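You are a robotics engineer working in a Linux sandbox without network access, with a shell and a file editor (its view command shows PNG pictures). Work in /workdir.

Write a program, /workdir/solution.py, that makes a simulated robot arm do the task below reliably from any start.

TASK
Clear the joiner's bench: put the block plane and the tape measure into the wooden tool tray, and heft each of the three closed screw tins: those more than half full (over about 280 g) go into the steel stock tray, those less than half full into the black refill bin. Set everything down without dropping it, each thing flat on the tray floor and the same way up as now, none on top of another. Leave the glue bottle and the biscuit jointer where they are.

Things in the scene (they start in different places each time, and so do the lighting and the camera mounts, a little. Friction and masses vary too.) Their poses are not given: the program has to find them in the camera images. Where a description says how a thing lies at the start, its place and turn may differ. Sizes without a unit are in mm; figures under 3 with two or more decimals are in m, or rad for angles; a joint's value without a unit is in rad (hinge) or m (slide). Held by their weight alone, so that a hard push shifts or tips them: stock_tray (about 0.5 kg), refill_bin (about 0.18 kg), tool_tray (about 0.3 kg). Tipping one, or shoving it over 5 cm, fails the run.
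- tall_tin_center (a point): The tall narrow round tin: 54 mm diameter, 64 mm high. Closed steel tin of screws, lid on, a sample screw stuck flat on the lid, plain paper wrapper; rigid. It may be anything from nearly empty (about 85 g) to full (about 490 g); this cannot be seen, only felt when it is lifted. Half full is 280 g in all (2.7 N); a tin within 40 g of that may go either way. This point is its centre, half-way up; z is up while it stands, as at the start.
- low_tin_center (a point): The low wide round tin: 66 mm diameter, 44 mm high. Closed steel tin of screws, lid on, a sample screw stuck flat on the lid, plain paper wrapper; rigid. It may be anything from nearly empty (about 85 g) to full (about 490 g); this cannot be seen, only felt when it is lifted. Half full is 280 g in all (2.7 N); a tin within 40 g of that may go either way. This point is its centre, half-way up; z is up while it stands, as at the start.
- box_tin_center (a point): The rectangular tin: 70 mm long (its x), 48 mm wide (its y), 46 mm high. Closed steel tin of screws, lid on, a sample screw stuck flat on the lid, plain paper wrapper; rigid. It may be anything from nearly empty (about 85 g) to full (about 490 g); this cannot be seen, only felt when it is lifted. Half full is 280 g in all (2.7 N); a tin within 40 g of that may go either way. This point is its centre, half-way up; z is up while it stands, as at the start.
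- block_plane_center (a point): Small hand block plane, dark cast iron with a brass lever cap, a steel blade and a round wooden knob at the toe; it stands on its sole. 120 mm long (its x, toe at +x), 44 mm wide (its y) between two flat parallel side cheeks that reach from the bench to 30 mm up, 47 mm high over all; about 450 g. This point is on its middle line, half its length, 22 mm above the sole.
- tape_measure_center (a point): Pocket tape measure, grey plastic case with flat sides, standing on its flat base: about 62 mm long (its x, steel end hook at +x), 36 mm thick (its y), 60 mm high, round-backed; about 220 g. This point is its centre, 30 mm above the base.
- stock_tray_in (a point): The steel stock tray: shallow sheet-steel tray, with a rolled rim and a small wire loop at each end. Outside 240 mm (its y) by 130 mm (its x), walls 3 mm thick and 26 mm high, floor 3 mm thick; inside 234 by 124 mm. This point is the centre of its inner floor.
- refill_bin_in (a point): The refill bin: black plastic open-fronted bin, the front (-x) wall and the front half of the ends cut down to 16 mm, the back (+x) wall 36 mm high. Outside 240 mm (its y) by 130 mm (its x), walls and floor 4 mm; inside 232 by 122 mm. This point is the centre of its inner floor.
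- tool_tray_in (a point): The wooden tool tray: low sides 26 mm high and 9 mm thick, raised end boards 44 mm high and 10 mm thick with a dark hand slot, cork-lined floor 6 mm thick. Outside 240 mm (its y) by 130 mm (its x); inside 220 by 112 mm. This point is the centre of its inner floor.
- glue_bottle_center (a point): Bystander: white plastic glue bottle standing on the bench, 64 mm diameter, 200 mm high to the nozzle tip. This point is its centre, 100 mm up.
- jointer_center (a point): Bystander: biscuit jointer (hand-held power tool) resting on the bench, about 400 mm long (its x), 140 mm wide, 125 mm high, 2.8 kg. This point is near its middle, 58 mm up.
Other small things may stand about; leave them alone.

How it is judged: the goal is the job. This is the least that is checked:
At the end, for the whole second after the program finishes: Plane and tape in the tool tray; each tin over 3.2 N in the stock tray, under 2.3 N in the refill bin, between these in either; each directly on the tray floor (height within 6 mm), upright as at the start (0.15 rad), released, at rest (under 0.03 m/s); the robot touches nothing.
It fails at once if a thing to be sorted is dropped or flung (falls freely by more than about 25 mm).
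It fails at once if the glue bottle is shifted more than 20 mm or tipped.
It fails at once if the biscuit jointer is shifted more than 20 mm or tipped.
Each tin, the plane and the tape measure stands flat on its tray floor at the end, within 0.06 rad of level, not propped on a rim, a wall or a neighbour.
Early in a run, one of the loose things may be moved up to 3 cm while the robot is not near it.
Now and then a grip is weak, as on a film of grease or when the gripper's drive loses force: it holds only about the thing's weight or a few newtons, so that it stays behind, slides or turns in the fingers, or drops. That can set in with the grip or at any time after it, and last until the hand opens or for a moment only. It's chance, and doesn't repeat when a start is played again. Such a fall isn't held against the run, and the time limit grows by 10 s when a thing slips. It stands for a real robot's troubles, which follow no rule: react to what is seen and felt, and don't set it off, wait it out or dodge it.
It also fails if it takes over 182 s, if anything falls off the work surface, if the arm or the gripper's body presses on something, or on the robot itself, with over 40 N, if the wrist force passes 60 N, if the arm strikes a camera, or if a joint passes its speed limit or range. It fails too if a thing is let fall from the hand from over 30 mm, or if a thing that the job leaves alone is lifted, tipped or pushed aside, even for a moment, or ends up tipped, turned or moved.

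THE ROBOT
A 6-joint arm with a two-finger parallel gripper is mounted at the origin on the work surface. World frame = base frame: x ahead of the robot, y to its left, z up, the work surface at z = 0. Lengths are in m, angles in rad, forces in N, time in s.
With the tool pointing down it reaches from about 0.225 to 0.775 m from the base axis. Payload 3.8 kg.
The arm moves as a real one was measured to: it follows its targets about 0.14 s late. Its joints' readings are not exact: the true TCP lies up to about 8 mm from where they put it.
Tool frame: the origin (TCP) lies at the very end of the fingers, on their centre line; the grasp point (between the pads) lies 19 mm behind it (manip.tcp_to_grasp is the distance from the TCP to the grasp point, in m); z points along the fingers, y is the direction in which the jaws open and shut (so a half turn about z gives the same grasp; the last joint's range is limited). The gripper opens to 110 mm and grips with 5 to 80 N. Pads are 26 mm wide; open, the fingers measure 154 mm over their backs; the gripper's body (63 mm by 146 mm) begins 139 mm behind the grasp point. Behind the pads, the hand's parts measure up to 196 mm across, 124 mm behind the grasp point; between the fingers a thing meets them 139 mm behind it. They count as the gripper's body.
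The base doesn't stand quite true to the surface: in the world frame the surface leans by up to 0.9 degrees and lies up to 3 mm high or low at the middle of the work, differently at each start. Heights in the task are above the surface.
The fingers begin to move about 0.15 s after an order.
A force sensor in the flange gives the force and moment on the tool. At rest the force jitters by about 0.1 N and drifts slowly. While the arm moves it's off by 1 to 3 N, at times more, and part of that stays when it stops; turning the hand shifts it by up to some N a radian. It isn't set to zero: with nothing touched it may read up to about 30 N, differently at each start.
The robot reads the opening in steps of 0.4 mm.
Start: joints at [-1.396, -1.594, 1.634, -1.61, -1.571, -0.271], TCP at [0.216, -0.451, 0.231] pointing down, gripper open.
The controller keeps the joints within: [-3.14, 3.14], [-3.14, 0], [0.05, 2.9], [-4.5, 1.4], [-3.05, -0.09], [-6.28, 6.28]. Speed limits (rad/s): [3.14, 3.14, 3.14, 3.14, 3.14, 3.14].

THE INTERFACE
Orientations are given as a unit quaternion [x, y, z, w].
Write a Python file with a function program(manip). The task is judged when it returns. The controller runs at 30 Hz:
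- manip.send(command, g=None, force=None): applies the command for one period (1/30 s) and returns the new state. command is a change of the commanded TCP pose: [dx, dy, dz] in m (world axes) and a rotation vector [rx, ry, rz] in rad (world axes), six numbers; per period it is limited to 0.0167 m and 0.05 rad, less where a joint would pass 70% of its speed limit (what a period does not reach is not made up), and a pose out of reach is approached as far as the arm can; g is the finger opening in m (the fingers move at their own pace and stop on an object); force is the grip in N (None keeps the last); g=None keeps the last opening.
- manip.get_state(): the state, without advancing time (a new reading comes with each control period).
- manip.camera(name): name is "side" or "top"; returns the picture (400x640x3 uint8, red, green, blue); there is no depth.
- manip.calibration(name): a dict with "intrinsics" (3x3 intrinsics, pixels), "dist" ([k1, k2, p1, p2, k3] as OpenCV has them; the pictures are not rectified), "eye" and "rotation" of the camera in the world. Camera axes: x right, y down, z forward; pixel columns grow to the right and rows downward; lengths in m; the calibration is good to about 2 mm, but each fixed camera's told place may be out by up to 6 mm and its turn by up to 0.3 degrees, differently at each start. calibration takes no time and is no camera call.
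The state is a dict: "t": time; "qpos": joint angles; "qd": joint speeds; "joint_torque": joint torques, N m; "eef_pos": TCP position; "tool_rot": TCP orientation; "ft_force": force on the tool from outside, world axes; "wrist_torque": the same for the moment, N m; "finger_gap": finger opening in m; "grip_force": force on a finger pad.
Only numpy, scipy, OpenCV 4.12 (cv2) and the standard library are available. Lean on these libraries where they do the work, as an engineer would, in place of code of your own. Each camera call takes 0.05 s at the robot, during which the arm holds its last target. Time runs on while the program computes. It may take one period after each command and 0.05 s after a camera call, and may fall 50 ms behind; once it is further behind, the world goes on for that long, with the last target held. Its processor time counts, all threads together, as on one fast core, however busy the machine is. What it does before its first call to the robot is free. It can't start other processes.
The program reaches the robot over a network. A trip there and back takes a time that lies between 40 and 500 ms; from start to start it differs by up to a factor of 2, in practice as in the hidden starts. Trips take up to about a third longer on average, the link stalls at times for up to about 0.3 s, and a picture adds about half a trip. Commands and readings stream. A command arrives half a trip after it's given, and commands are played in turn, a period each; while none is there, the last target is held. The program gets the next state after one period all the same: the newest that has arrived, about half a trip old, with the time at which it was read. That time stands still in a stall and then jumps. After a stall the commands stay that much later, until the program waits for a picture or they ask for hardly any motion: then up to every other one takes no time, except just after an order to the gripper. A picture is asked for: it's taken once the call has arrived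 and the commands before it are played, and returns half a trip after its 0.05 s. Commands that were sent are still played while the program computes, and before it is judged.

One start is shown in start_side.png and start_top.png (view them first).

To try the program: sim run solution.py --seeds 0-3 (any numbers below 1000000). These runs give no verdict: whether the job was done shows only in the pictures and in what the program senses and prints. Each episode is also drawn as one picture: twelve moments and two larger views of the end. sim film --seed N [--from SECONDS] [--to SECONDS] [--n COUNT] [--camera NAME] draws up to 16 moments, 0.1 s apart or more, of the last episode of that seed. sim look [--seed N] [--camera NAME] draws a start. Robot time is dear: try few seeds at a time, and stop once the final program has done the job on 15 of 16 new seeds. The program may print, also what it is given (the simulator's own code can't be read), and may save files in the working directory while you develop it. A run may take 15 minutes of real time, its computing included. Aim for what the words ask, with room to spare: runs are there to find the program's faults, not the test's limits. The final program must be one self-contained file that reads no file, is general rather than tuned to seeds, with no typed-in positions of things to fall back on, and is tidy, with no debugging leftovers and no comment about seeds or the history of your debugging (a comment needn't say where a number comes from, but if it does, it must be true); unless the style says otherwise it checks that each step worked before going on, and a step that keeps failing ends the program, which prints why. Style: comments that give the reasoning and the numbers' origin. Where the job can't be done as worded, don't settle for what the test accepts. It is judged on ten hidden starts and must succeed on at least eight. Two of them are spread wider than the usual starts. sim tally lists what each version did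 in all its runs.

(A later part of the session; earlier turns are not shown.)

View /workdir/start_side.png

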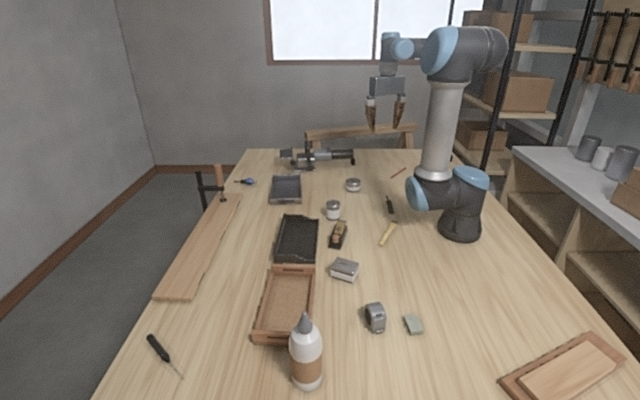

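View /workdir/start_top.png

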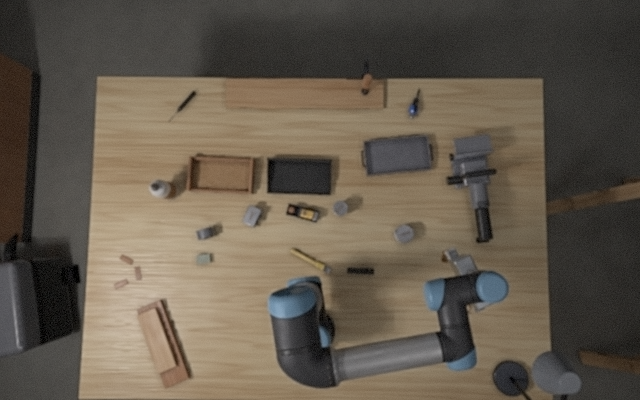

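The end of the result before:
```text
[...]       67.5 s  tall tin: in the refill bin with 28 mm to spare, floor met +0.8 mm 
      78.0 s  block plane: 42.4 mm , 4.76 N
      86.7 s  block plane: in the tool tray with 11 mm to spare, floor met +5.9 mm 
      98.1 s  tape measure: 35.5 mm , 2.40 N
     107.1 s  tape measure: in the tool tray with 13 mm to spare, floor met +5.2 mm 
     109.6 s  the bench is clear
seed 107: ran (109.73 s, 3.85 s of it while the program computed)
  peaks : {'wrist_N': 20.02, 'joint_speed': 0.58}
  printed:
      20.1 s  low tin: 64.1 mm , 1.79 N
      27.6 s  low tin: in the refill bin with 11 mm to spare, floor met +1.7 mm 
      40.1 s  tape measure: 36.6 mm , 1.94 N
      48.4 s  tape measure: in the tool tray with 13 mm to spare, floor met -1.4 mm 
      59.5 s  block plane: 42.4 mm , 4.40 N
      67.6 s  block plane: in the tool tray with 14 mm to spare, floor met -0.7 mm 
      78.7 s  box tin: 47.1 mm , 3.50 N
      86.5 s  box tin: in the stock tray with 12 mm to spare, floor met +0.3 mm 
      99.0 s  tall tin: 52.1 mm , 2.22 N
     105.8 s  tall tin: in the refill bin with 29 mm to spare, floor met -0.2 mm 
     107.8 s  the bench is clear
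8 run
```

```bash
cd /workdir && md5sum solution.py && sim run solution.py --seeds 108-115 > f2.log 2>&1; cat f2.log; grep -i drawn f1.log
```

```text
379e9e682a019b863e143efb6b015fda  solution.py
seed 108: ran (109.77 s, 3.92 s of it while the program computed)
  peaks (forces smoothed over 0.04 s; joint_speed as a share of its limit): {'wrist_N': 14.5, 'joint_speed': 0.52}
  printed:
      10.1 s  low tin: taking it with 16 mm to spare
      19.2 s  low tin: 64.1 mm between the pads, 3.18 N
      26.6 s  low tin: in the stock tray with 12 mm to spare, floor met +3.5 mm from where expected
      29.1 s  tall tin: taking it with 16 mm to spare
      38.9 s  tall tin: 52.1 mm between the pads, 2.61 N
      47.3 s  tall tin: in the refill bin with 11 mm to spare, floor met +1.1 mm from where expected
      49.8 s  block plane: taking it with 16 mm to spare
      58.8 s  block plane: 42.7 mm between the pads, 5.15 N
      66.7 s  block plane: in the tool tray with 11 mm to spare, floor met +3.2 mm from where expected
      69.4 s  box tin: taking it with 16 mm to spare
      79.4 s  box tin: 47.1 mm between the pads, 1.33 N
      85.0 s  box tin: in the refill bin with 26 mm to spare, floor met +2.6 mm from where expected
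      87.1 s  tape measure: taking it with 16 mm to spare
      97.2 s  tape measure: 35.5 mm between the pads, 2.53 N
     104.6 s  tape measure: in the tool tray with 13 mm to spare, floor met +2.9 mm from where expected
     107.9 s  the bench is clear
seed 109: ran (114.9 s, 3.82 s of it while the program computed)
  peaks (forces smoothed over 0.04 s; joint_speed as a share of its limit): {'wrist_N': 15.26, 'joint_speed': 0.49}
  printed:
      11.1 s  tall tin: taking it with 16 mm to spare
      21.3 s  tall tin: 52.1 mm between the pads, 2.18 N
      28.6 s  tall tin: in the refill bin with 11 mm to spare, floor met +2.3 mm from where expected
      31.3 s  block plane: taking it with 16 mm to spare
      40.4 s  block plane: 42.7 mm between the pads, 4.13 N
      48.2 s  block plane: in the tool tray with 11 mm to spare, floor met +2.2 mm from where expected
      50.8 s  tape measure: taking it with 16 mm to spare
      62.4 s  tape measure: 35.5 mm between the pads, 2.50 N
      73.0 s  tape measure: in the tool tray with 13 mm to spare, floor met +1.4 mm from where expected
      75.5 s  low tin: taking it with 16 mm to spare
      85.2 s  low tin: 64.1 mm between the pads, 2.56 N
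      92.5 s  low tin: in the refill bin with 11 mm to spare, floor met +2.7 mm from where expected
      95.2 s  box tin: taking it with 16 mm to spare
     104.1 s  box tin: 47.4 mm between the pads, 4.22 N
     110.5 s  box tin: in the stock tray with 27 mm to spare, floor met +2.5 mm from where expected
     112.9 s  the bench is clear
seed 110: ran (126.98 s, 4.03 s of it while the program computed)
  peaks (forces smoothed over 0.04 s; joint_speed as a share of its limit): {'wrist_N': 24.31, 'joint_speed': 0.45}
  printed:
      10.1 s  tall tin: taking it with 16 mm to spare
      19.8 s  tall tin: it stayed behind
      23.4 s  block plane: taking it with 16 mm to spare
      33.8 s  block plane: 42.7 mm between the pads, 4.37 N
      42.3 s  block plane: in the tool tray with 11 mm to spare, floor met +9.8 mm from where expected
      44.9 s  low tin: taking it with 16 mm to spare
      54.1 s  low tin: 64.1 mm between the pads, 3.32 N
      60.7 s  low tin: in the stock tray with 12 mm to spare, floor met +2.3 mm from where expected
      63.4 s  box tin: taking it with 16 mm to spare
      72.4 s  box tin: 47.1 mm between the pads, 1.42 N
      82.4 s  box tin: in the refill bin with 11 mm to spare, floor met +1.5 mm from where expected
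      84.5 s  tape measure: taking it with 16 mm to spare
      93.7 s  tape measure: 35.5 mm between the pads, 2.55 N
     103.3 s  tape measure: in the tool tray with 13 mm to spare, floor met +5.2 mm from where expected
     105.8 s  tall tin: taking it with 16 mm to spare
     115.9 s  tall tin: 52.1 mm between the pads, 4.42 N
     123.0 s  tall tin: in the stock tray with 30 mm to spare, floor met +1.3 mm from where expected
     125.0 s  the bench is clear
seed 111: ran (113.09 s, 4.16 s of it while the program computed)
  peaks (forces smoothed over 0.04 s; joint_speed as a share of its limit): {'wrist_N': 23.25, 'joint_speed': 0.41}
  printed:
      10.3 s  low tin: taking it with 16 mm to spare
      20.0 s  low tin: 64.1 mm between the pads, 3.04 N
      27.4 s  low tin: in the stock tray with 12 mm to spare, floor met -0.6 mm from where expected
      30.9 s  tape measure: taking it with 16 mm to spare
      40.0 s  tape measure: 35.5 mm between the pads, 1.91 N
      47.6 s  tape measure: in the tool tray with 13 mm to spare, floor met +0.7 mm from where expected
      49.4 s  box tin: taking it with 16 mm to spare
      58.2 s  box tin: 47.4 mm between the pads, 3.01 N
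      67.0 s  box tin: in the stock tray with 12 mm to spare, floor met -1.7 mm from where expected
      69.6 s  block plane: taking it with 16 mm to spare
      80.2 s  block plane: 43.1 mm between the pads, 3.98 N
      88.7 s  block plane: in the tool tray with 14 mm to spare, floor met -1.3 mm from where expected
      91.2 s  tall tin: taking it with 16 mm to spare
     101.4 s  tall tin: 52.1 mm between the pads, 1.17 N
     108.8 s  tall tin: in the refill bin with 34 mm to spare, floor met +1.1 mm from where expected
     111.2 s  the bench is clear
seed 112: ran (130.74 s, 6.7 s of it while the program computed)
  peaks (forces smoothed over 0.04 s; joint_speed as a share of its limit): {'wrist_N': 16.77, 'joint_speed': 0.49}
  printed:
      10.6 s  block plane: taking it with 16 mm to spare
      19.1 s  block plane: it stayed behind
      23.2 s  box tin: taking it with 16 mm to spare
      34.1 s  box tin: 46.7 mm between the pads, 1.86 N
      41.9 s  box tin: in the refill bin with 12 mm to spare, floor met -1.2 mm from where expected
      44.4 s  tall tin: taking it with 16 mm to spare
      54.2 s  tall tin: 52.1 mm between the pads, 4.71 N
      61.3 s  tall tin: in the stock tray with 12 mm to spare, floor met -0.8 mm from where expected
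      63.9 s  tape measure: taking it with 16 mm to spare
      74.0 s  tape measure: 35.1 mm between the pads, 2.20 N
      83.6 s  tape measure: in the tool tray with 13 mm to spare, floor met +4.3 mm from where expected
      85.8 s  low tin: taking it with 16 mm to spare
      94.9 s  low tin: 64.1 mm between the pads, 3.95 N
     102.6 s  low tin: in the stock tray with 27 mm to spare, floor met -2.1 mm from where expected
     105.0 s  block plane: taking it with 16 mm to spare
     115.0 s  block plane: 42.4 mm between the pads, 5.04 N
     126.4 s  block plane: in the tool tray with 14 mm to spare, floor met +7.1 mm from where expected
     128.9 s  the bench is clear
seed 113: ran (134.69 s, 6.26 s of it while the program computed)
  peaks (forces smoothed over 0.04 s; joint_speed as a share of its limit): {'wrist_N': 20.8, 'joint_speed': 0.58}
  printed:
      10.4 s  box tin: taking it with 16 mm to spare
      19.4 s  box tin: 69.1 mm between the pads, 1.58 N
      27.9 s  box tin: in the refill bin with 10 mm to spare, floor met -6.8 mm from where expected
      30.6 s  low tin: taking it with 16 mm to spare
      40.6 s  low tin: 64.1 mm between the pads, 3.18 N
      47.5 s  low tin: in the stock tray with 12 mm to spare, floor met +0.6 mm from where expected
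      50.2 s  block plane: taking it with 16 mm to spare
      58.8 s  block plane: it stayed behind
      62.9 s  tall tin: taking it with 16 mm to spare
      75.1 s  tall tin: 52.1 mm between the pads, 3.03 N
      83.4 s  tall tin: in the stock tray with 30 mm to spare, floor met -0.3 mm from where expected
      85.3 s  tape measure: taking it with 16 mm to spare
      95.7 s  tape measure: 35.1 mm between the pads, 2.18 N
     107.1 s  tape measure: in the tool tray with 13 mm to spare, floor met +5.7 mm from where expected
     109.1 s  block plane: taking it with 16 mm to spare
     118.8 s  block plane: 42.7 mm between the pads, 4.07 N
     129.9 s  block plane: in the tool tray with 14 mm to spare, floor met +5.6 mm from where expected
     132.7 s  the bench is clear
seed 114: ran (125.8 s, 4.34 s of it while the program computed)
  peaks (forces smoothed over 0.04 s; joint_speed as a share of its limit): {'wrist_N': 12.85, 'joint_speed': 0.51}
  printed:
      10.4 s  tape measure: taking it with 16 mm to spare
      19.9 s  tape measure: 35.5 mm between the pads, 2.09 N
      27.7 s  tape measure: in the tool tray with 13 mm to spare, floor met +4.6 mm from where expected
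      29.9 s  block plane: taking it with 16 mm to spare
      39.0 s  block plane: 42.7 mm between the pads, 4.43 N
      47.9 s  block plane: in the tool tray with 14 mm to spare, floor met +4.9 mm from where expected
      50.5 s  low tin: taking it with 16 mm to spare
      59.5 s  low tin: 64.1 mm between the pads, 2.45 N
      68.7 s  low tin: in the refill bin with 11 mm to spare, floor met -1.4 mm from where expected
      71.7 s  box tin: taking it with 16 mm to spare
      79.9 s  box tin: it stayed behind
      84.3 s  tall tin: taking it with 16 mm to spare
      94.2 s  tall tin: 52.1 mm between the pads, 3.38 N
     103.0 s  tall tin: in the stock tray with 12 mm to spare, floor met +5.9 mm from where expected
     105.5 s  box tin: taking it with 16 mm to spare
     115.8 s  box tin: 47.1 mm between the pads, 1.25 N
     121.8 s  box tin: in the refill bin with 26 mm to spare, floor met +2.6 mm from where expected
     124.0 s  the bench is clear
seed 115: ran (115.16 s, 3.73 s of it while the program computed)
  peaks (forces smoothed over 0.04 s; joint_speed as a share of its limit): {'wrist_N': 17.51, 'joint_speed': 0.54}
  printed:
      10.4 s  box tin: taking it with 16 mm to spare
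      19.7 s  box tin: 47.1 mm between the pads, 1.90 N
      27.4 s  box tin: in the refill bin with 11 mm to spare, floor met +0.1 mm from where expected
      29.5 s  block plane: taking it with 16 mm to spare
      38.9 s  block plane: 42.7 mm between the pads, 4.70 N
      46.0 s  block plane: in the tool tray with 11 mm to spare, floor met +0.7 mm from where expected
      48.6 s  tape measure: taking it with 16 mm to spare
      57.8 s  tape measure: 35.5 mm between the pads, 2.44 N
      67.1 s  tape measure: in the tool tray with 13 mm to spare, floor met +6.9 mm from where expected
      69.6 s  low tin: taking it with 16 mm to spare
      78.8 s  low tin: 64.1 mm between the pads, 2.41 N
      88.8 s  low tin: in the refill bin with 11 mm to spare, floor met +0.6 mm from where expected
      92.4 s  tall tin: taking it with 16 mm to spare
     103.4 s  tall tin: 52.1 mm between the pads, 3.63 N
     111.2 s  tall tin: in the stock tray with 35 mm to spare, floor met +0.9 mm from where expected
     113.2 s  the bench is clear
seed 108 drawn, picture: /workdir/pics/film_112_108.png
seed 109 drawn, picture: /workdir/pics/film_112_109.png
seed 110 drawn, picture: /workdir/pics/film_112_110.png
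seed 111 drawn, picture: /workdir/pics/film_112_111.png
seed 112 drawn, picture: /workdir/pics/film_112_112.png
seed 113 drawn, picture: /workdir/pics/film_112_113.png
seed 114 drawn, picture: /workdir/pics/film_112_114.png
seed 115 drawn, picture: /workdir/pics/film_112_115.png
8 run
seed 100 drawn, picture: /workdir/pics/film_104_100.png
seed 101 drawn, picture: /workdir/pics/film_104_101.png
seed 102 drawn, picture: /workdir/pics/film_104_102.png
seed 103 drawn, picture: /workdir/pics/film_104_103.png
seed 104 drawn, picture: /workdir/pics/film_104_104.png
seed 105 drawn, picture: /workdir/pics/film_104_105.png
seed 106 drawn, picture: /workdir/pics/film_104_106.png
seed 107 drawn, picture: /workdir/pics/film_104_107.png
```

```bash
cd /workdir && cat f1.log | grep -v "taking it" && python3 -c "
import cv2,numpy as np
for k in range(4):
    rows=[]
    for s in range(100+4*k,104+4*k):
        im=cv2.imread(f'pics/film_{104 if s<108 else 112}_{s}.png')[-450:].copy()
        cv2.putText(im,str(s),(520,60),0,1,(0,0,255),2)
        rows.append(im)
    cv2.imwrite(f'end{k}.png',np.vstack(rows))
"; sim tally
```

View /workdir/end0.png

```text
seed 100: ran (124.62 s, 4.32 s of it while the program computed)
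  peaks (forces smoothed over 0.04 s; joint_speed as a share of its limit): {'wrist_N': 25.2, 'joint_speed': 0.49}
  printed:
      20.4 s  tall tin: 52.1 mm between the pads, 2.36 N
      29.9 s  tall tin: in the refill bin with 11 mm to spare, floor met -1.7 mm from where expected
      41.4 s  block plane: 42.7 mm between the pads, 4.57 N
      49.2 s  block plane: in the tool tray with 11 mm to spare, floor met +2.3 mm from where expected
      59.4 s  box tin: it stayed behind
      72.8 s  tape measure: 35.8 mm between the pads, 2.24 N
      81.4 s  tape measure: in the tool tray with 13 mm to spare, floor met +1.1 mm from where expected
      94.1 s  low tin: 64.1 mm between the pads, 1.19 N
     100.9 s  low tin: in the refill bin with 11 mm to spare, floor met +0.2 mm from where expected
     113.0 s  box tin: 47.4 mm between the pads, 4.63 N
     120.2 s  box tin: in the stock tray with 27 mm to spare, floor met +0.4 mm from where expected
     122.8 s  the bench is clear
seed 101: ran (115.7 s, 3.49 s of it while the program computed)
  peaks (forces smoothed over 0.04 s; joint_speed as a share of its limit): {'wrist_N': 13.14, 'joint_speed': 0.5}
  printed:
      19.6 s  box tin: 69.1 mm between the pads, 1.20 N
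      26.9 s  box tin: in the refill bin with 10 mm to spare, floor met +1.6 mm from where expected
      38.5 s  block plane: 42.7 mm between the pads, 3.88 N
      48.0 s  block plane: in the tool tray with 11 mm to spare, floor met -0.4 mm from where expected
      59.8 s  tape measure: 35.8 mm between the pads, 2.28 N
      69.3 s  tape measure: in the tool tray with 13 mm to spare, floor met +1.4 mm from where expected
      81.4 s  tall tin: 52.5 mm between the pads, 1.75 N
      92.1 s  tall tin: in the refill bin with 11 mm to spare, floor met +3.0 mm from where expected
     103.5 s  low tin: 64.1 mm between the pads, 1.19 N
     111.5 s  low tin: in the refill bin with 13 mm to spare, floor met +2.2 mm from where expected
     113.9 s  the bench is clear
seed 102: ran (110.66 s, 3.43 s of it while the program computed)
  peaks (forces smoothed over 0.04 s; joint_speed as a share of its limit): {'wrist_N': 18.54, 'joint_speed': 0.55}
  printed:
      20.7 s  block plane: 42.7 mm between the pads, 4.53 N
      27.9 s  block plane: in the tool tray with 11 mm to spare, floor met +1.5 mm from where expected
      39.4 s  low tin: 64.1 mm between the pads, 1.78 N
      46.7 s  low tin: in the refill bin with 11 mm to spare, floor met +1.5 mm from where expected
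      57.6 s  box tin: 47.1 mm between the pads, 2.24 N
      64.6 s  box tin: in the refill bin with 11 mm to spare, floor met +2.0 mm from where expected
      76.5 s  tape measure: 35.1 mm between the pads, 2.53 N
      85.2 s  tape measure: in the tool tray with 13 mm to spare, floor met +3.0 mm from where expected
      97.8 s  tall tin: 52.1 mm between the pads, 1.47 N
     106.3 s  tall tin: in the refill bin with 12 mm to spare, floor met +2.2 mm from where expected
     108.8 s  the bench is clear
seed 103: ran (125.54 s, 4.47 s of it while the program computed)
  peaks (forces smoothed over 0.04 s; joint_speed as a share of its limit): {'wrist_N': 15.19, 'joint_speed': 0.52}
  printed:
      20.2 s  box tin: it slid out while being hefted
      34.6 s  tape measure: 35.5 mm between the pads, 2.26 N
      42.2 s  tape measure: in the tool tray with 13 mm to spare, floor met +1.7 mm from where expected
      54.0 s  block plane: 42.4 mm between the pads, 4.71 N
      62.0 s  block plane: in the tool tray with 14 mm to spare, floor met +1.9 mm from where expected
      74.3 s  low tin: 64.1 mm between the pads, 1.43 N
      81.5 s  low tin: in the refill bin with 11 mm to spare, floor met +3.4 mm from where expected
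      94.0 s  tall tin: 52.1 mm between the pads, 1.37 N
     103.5 s  tall tin: in the refill bin with 11 mm to spare, floor met +3.5 mm from where expected
     115.4 s  box tin: 47.1 mm between the pads, 4.70 N
     121.7 s  box tin: in the stock tray with 27 mm to spare, floor met +0.5 mm from where expected
     123.6 s  the bench is clear
seed 104: ran (116.77 s, 4.45 s of it while the program computed)
  peaks (forces smoothed over 0.04 s; joint_speed as a share of its limit): {'wrist_N': 15.6, 'joint_speed': 0.53}
  printed:
      20.4 s  tall tin: 52.1 mm between the pads, 2.65 N
      29.7 s  tall tin: in the refill bin with 11 mm to spare, floor met -4.4 mm from where expected
      41.5 s  tape measure: 36.6 mm between the pads, 2.16 N
      48.5 s  tape measure: in the tool tray with 13 mm to spare, floor met +0.1 mm from where expected
      59.6 s  low tin: 64.1 mm between the pads, 2.26 N
      69.9 s  low tin: in the refill bin with 11 mm to spare, floor met -3.3 mm from where expected
      82.2 s  box tin: 47.1 mm between the pads, 2.33 N
      89.9 s  box tin: in the refill bin with 10 mm to spare, floor met +0.4 mm from where expected
     102.9 s  block plane: 42.7 mm between the pads, 4.63 N
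     112.2 s  block plane: in the tool tray with 14 mm to spare, floor met -3.9 mm from where expected
     114.8 s  the bench is clear
seed 105: ran (111.96 s, 3.67 s of it while the program computed)
  peaks (forces smoothed over 0.04 s; joint_speed as a share of its limit): {'wrist_N': 16.31, 'joint_speed': 0.49}
  printed:
      20.2 s  tape measure: 36.9 mm between the pads, 1.97 N
      28.0 s  tape measure: in the tool tray with 13 mm to spare, floor met +0.8 mm from where expected
      39.1 s  block plane: 42.7 mm between the pads, 3.84 N
      49.7 s  block plane: in the tool tray with 14 mm to spare, floor met +6.8 mm from where expected
      61.3 s  tall tin: 52.1 mm between the pads, 4.24 N
      70.8 s  tall tin: in the stock tray with 12 mm to spare, floor met -2.6 mm from where expected
      81.7 s  low tin: 64.1 mm between the pads, 4.27 N
      88.2 s  low tin: in the stock tray with 12 mm to spare, floor met -0.0 mm from where expected
     100.5 s  box tin: 47.4 mm between the pads, 2.10 N
     108.0 s  box tin: in the refill bin with 26 mm to spare, floor met -1.7 mm from where expected
     110.1 s  the bench is clear
seed 106: ran (111.43 s, 3.98 s of it while the program computed)
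  peaks (forces smoothed over 0.04 s; joint_speed as a share of its limit): {'wrist_N': 13.35, 'joint_speed': 0.56}
  printed:
      19.6 s  low tin: 64.1 mm between the pads, 4.26 N
      25.8 s  low tin: in the stock tray with 12 mm to spare, floor met +2.5 mm from where expected
      38.1 s  box tin: 47.1 mm between the pads, 1.26 N
      46.3 s  box tin: in the refill bin with 11 mm to spare, floor met -0.5 mm from where expected
      58.8 s  tall tin: 52.1 mm between the pads, 1.43 N
      67.5 s  tall tin: in the refill bin with 28 mm to spare, floor met +0.8 mm from where expected
      78.0 s  block plane: 42.4 mm between the pads, 4.76 N
      86.7 s  block plane: in the tool tray with 11 mm to spare, floor met +5.9 mm from where expected
      98.1 s  tape measure: 35.5 mm between the pads, 2.40 N
     107.1 s  tape measure: in the tool tray with 13 mm to spare, floor met +5.2 mm from where expected
     109.6 s  the bench is clear
seed 107: ran (109.73 s, 3.85 s of it while the program computed)
  peaks (forces smoothed over 0.04 s; joint_speed as a share of its limit): {'wrist_N': 20.02, 'joint_speed': 0.58}
  printed:
      20.1 s  low tin: 64.1 mm between the pads, 1.79 N
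      27.6 s  low tin: in the refill bin with 11 mm to spare, floor met +1.7 mm from where expected
      40.1 s  tape measure: 36.6 mm between the pads, 1.94 N
      48.4 s  tape measure: in the tool tray with 13 mm to spare, floor met -1.4 mm from where expected
      59.5 s  block plane: 42.4 mm between the pads, 4.40 N
      67.6 s  block plane: in the tool tray with 14 mm to spare, floor met -0.7 mm from where expected
      78.7 s  box tin: 47.1 mm between the pads, 3.50 N
      86.5 s  box tin: in the stock tray with 12 mm to spare, floor met +0.3 mm from where expected
      99.0 s  tall tin: 52.1 mm between the pads, 2.22 N
     105.8 s  tall tin: in the refill bin with 29 mm to spare, floor met -0.2 mm from where expected
     107.8 s  the bench is clear
seed 100 drawn, picture: /workdir/pics/film_104_100.png
seed 101 drawn, picture: /workdir/pics/film_104_101.png
seed 102 drawn, picture: /workdir/pics/film_104_102.png
seed 103 drawn, picture: /workdir/pics/film_104_103.png
seed 104 drawn, picture: /workdir/pics/film_104_104.png
seed 105 drawn, picture: /workdir/pics/film_104_105.png
seed 106 drawn, picture: /workdir/pics/film_104_106.png
seed 107 drawn, picture: /workdir/pics/film_104_107.png
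8 run
versions 1-3: 66 runs
version 4, devsol.py: 1 runs, on seeds 0; peak wrist force 19 N, highest fall 0 mm, largest shift of a thing to be left alone 0 mm
version 5, devsol.py: 3 runs, on seeds 1-3; peak wrist force 28 N, highest fall 0 mm, largest shift of a thing to be left alone 0 mm
version 6, devsol.py: 6 runs, on seeds 4-9; peak wrist force 44 N, highest fall 0 mm, largest shift of a thing to be left alone 0 mm
version 7, devsol.py: 6 runs, on seeds 10-14,49; peak wrist force 26 N, highest fall 0 mm, largest shift of a thing to be left alone 0 mm
version 8, devsol.py: 8 runs, on seeds 10,15-21; peak wrist force 22 N, highest fall 9 mm, largest shift of a thing to be left alone 0 mm
version 9, i1.py: 1 runs, on seeds 21; peak wrist force 15 N, highest fall 2 mm, largest shift of a thing to be left alone 0 mm
version 10, i2.py: 1 runs, on seeds 20; peak wrist force 24 N, highest fall 1 mm, largest shift of a thing to be left alone 0 mm
version 11, i1.py: 1 runs, on seeds 21; peak wrist force 13 N, highest fall 0 mm, largest shift of a thing to be left alone 0 mm
version 12, i2.py: 1 runs, on seeds 20; peak wrist force 36 N, highest fall 0 mm, largest shift of a thing to be left alone 0 mm
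version 13, i1.py: 1 runs, on seeds 21; peak wrist force 10 N, highest fall 0 mm, largest shift of a thing to be left alone 0 mm
version 14, i1.py: 1 runs, on seeds 21; peak wrist force 20 N, highest fall 2 mm, largest shift of a thing to be left alone 0 mm
version 15, solution.py as it stands: 16 runs, on seeds 100-115; peak wrist force 25 N, highest fall 0 mm, largest shift of a thing to be left alone 1 mm
```

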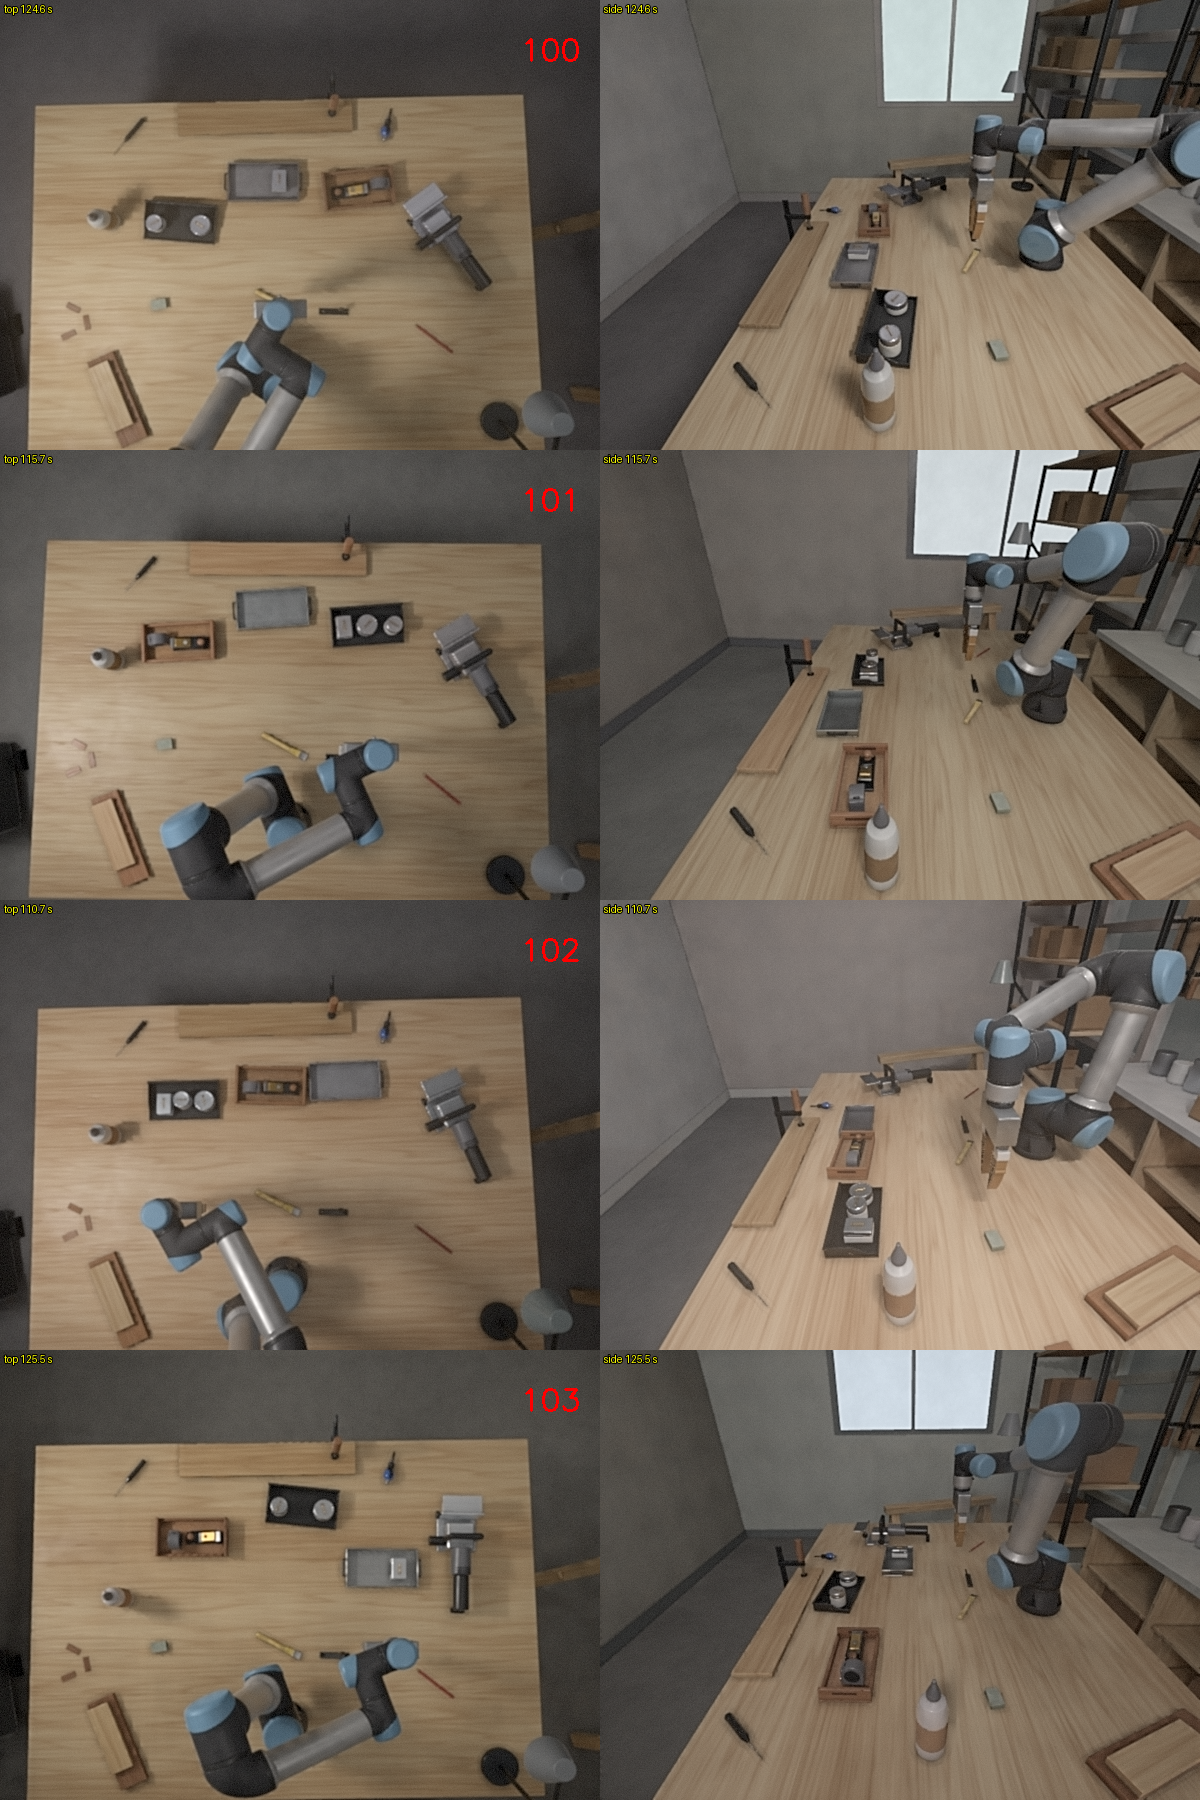

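View /workdir/end1.png

View /workdir/end2.png

View /workdir/end3.png

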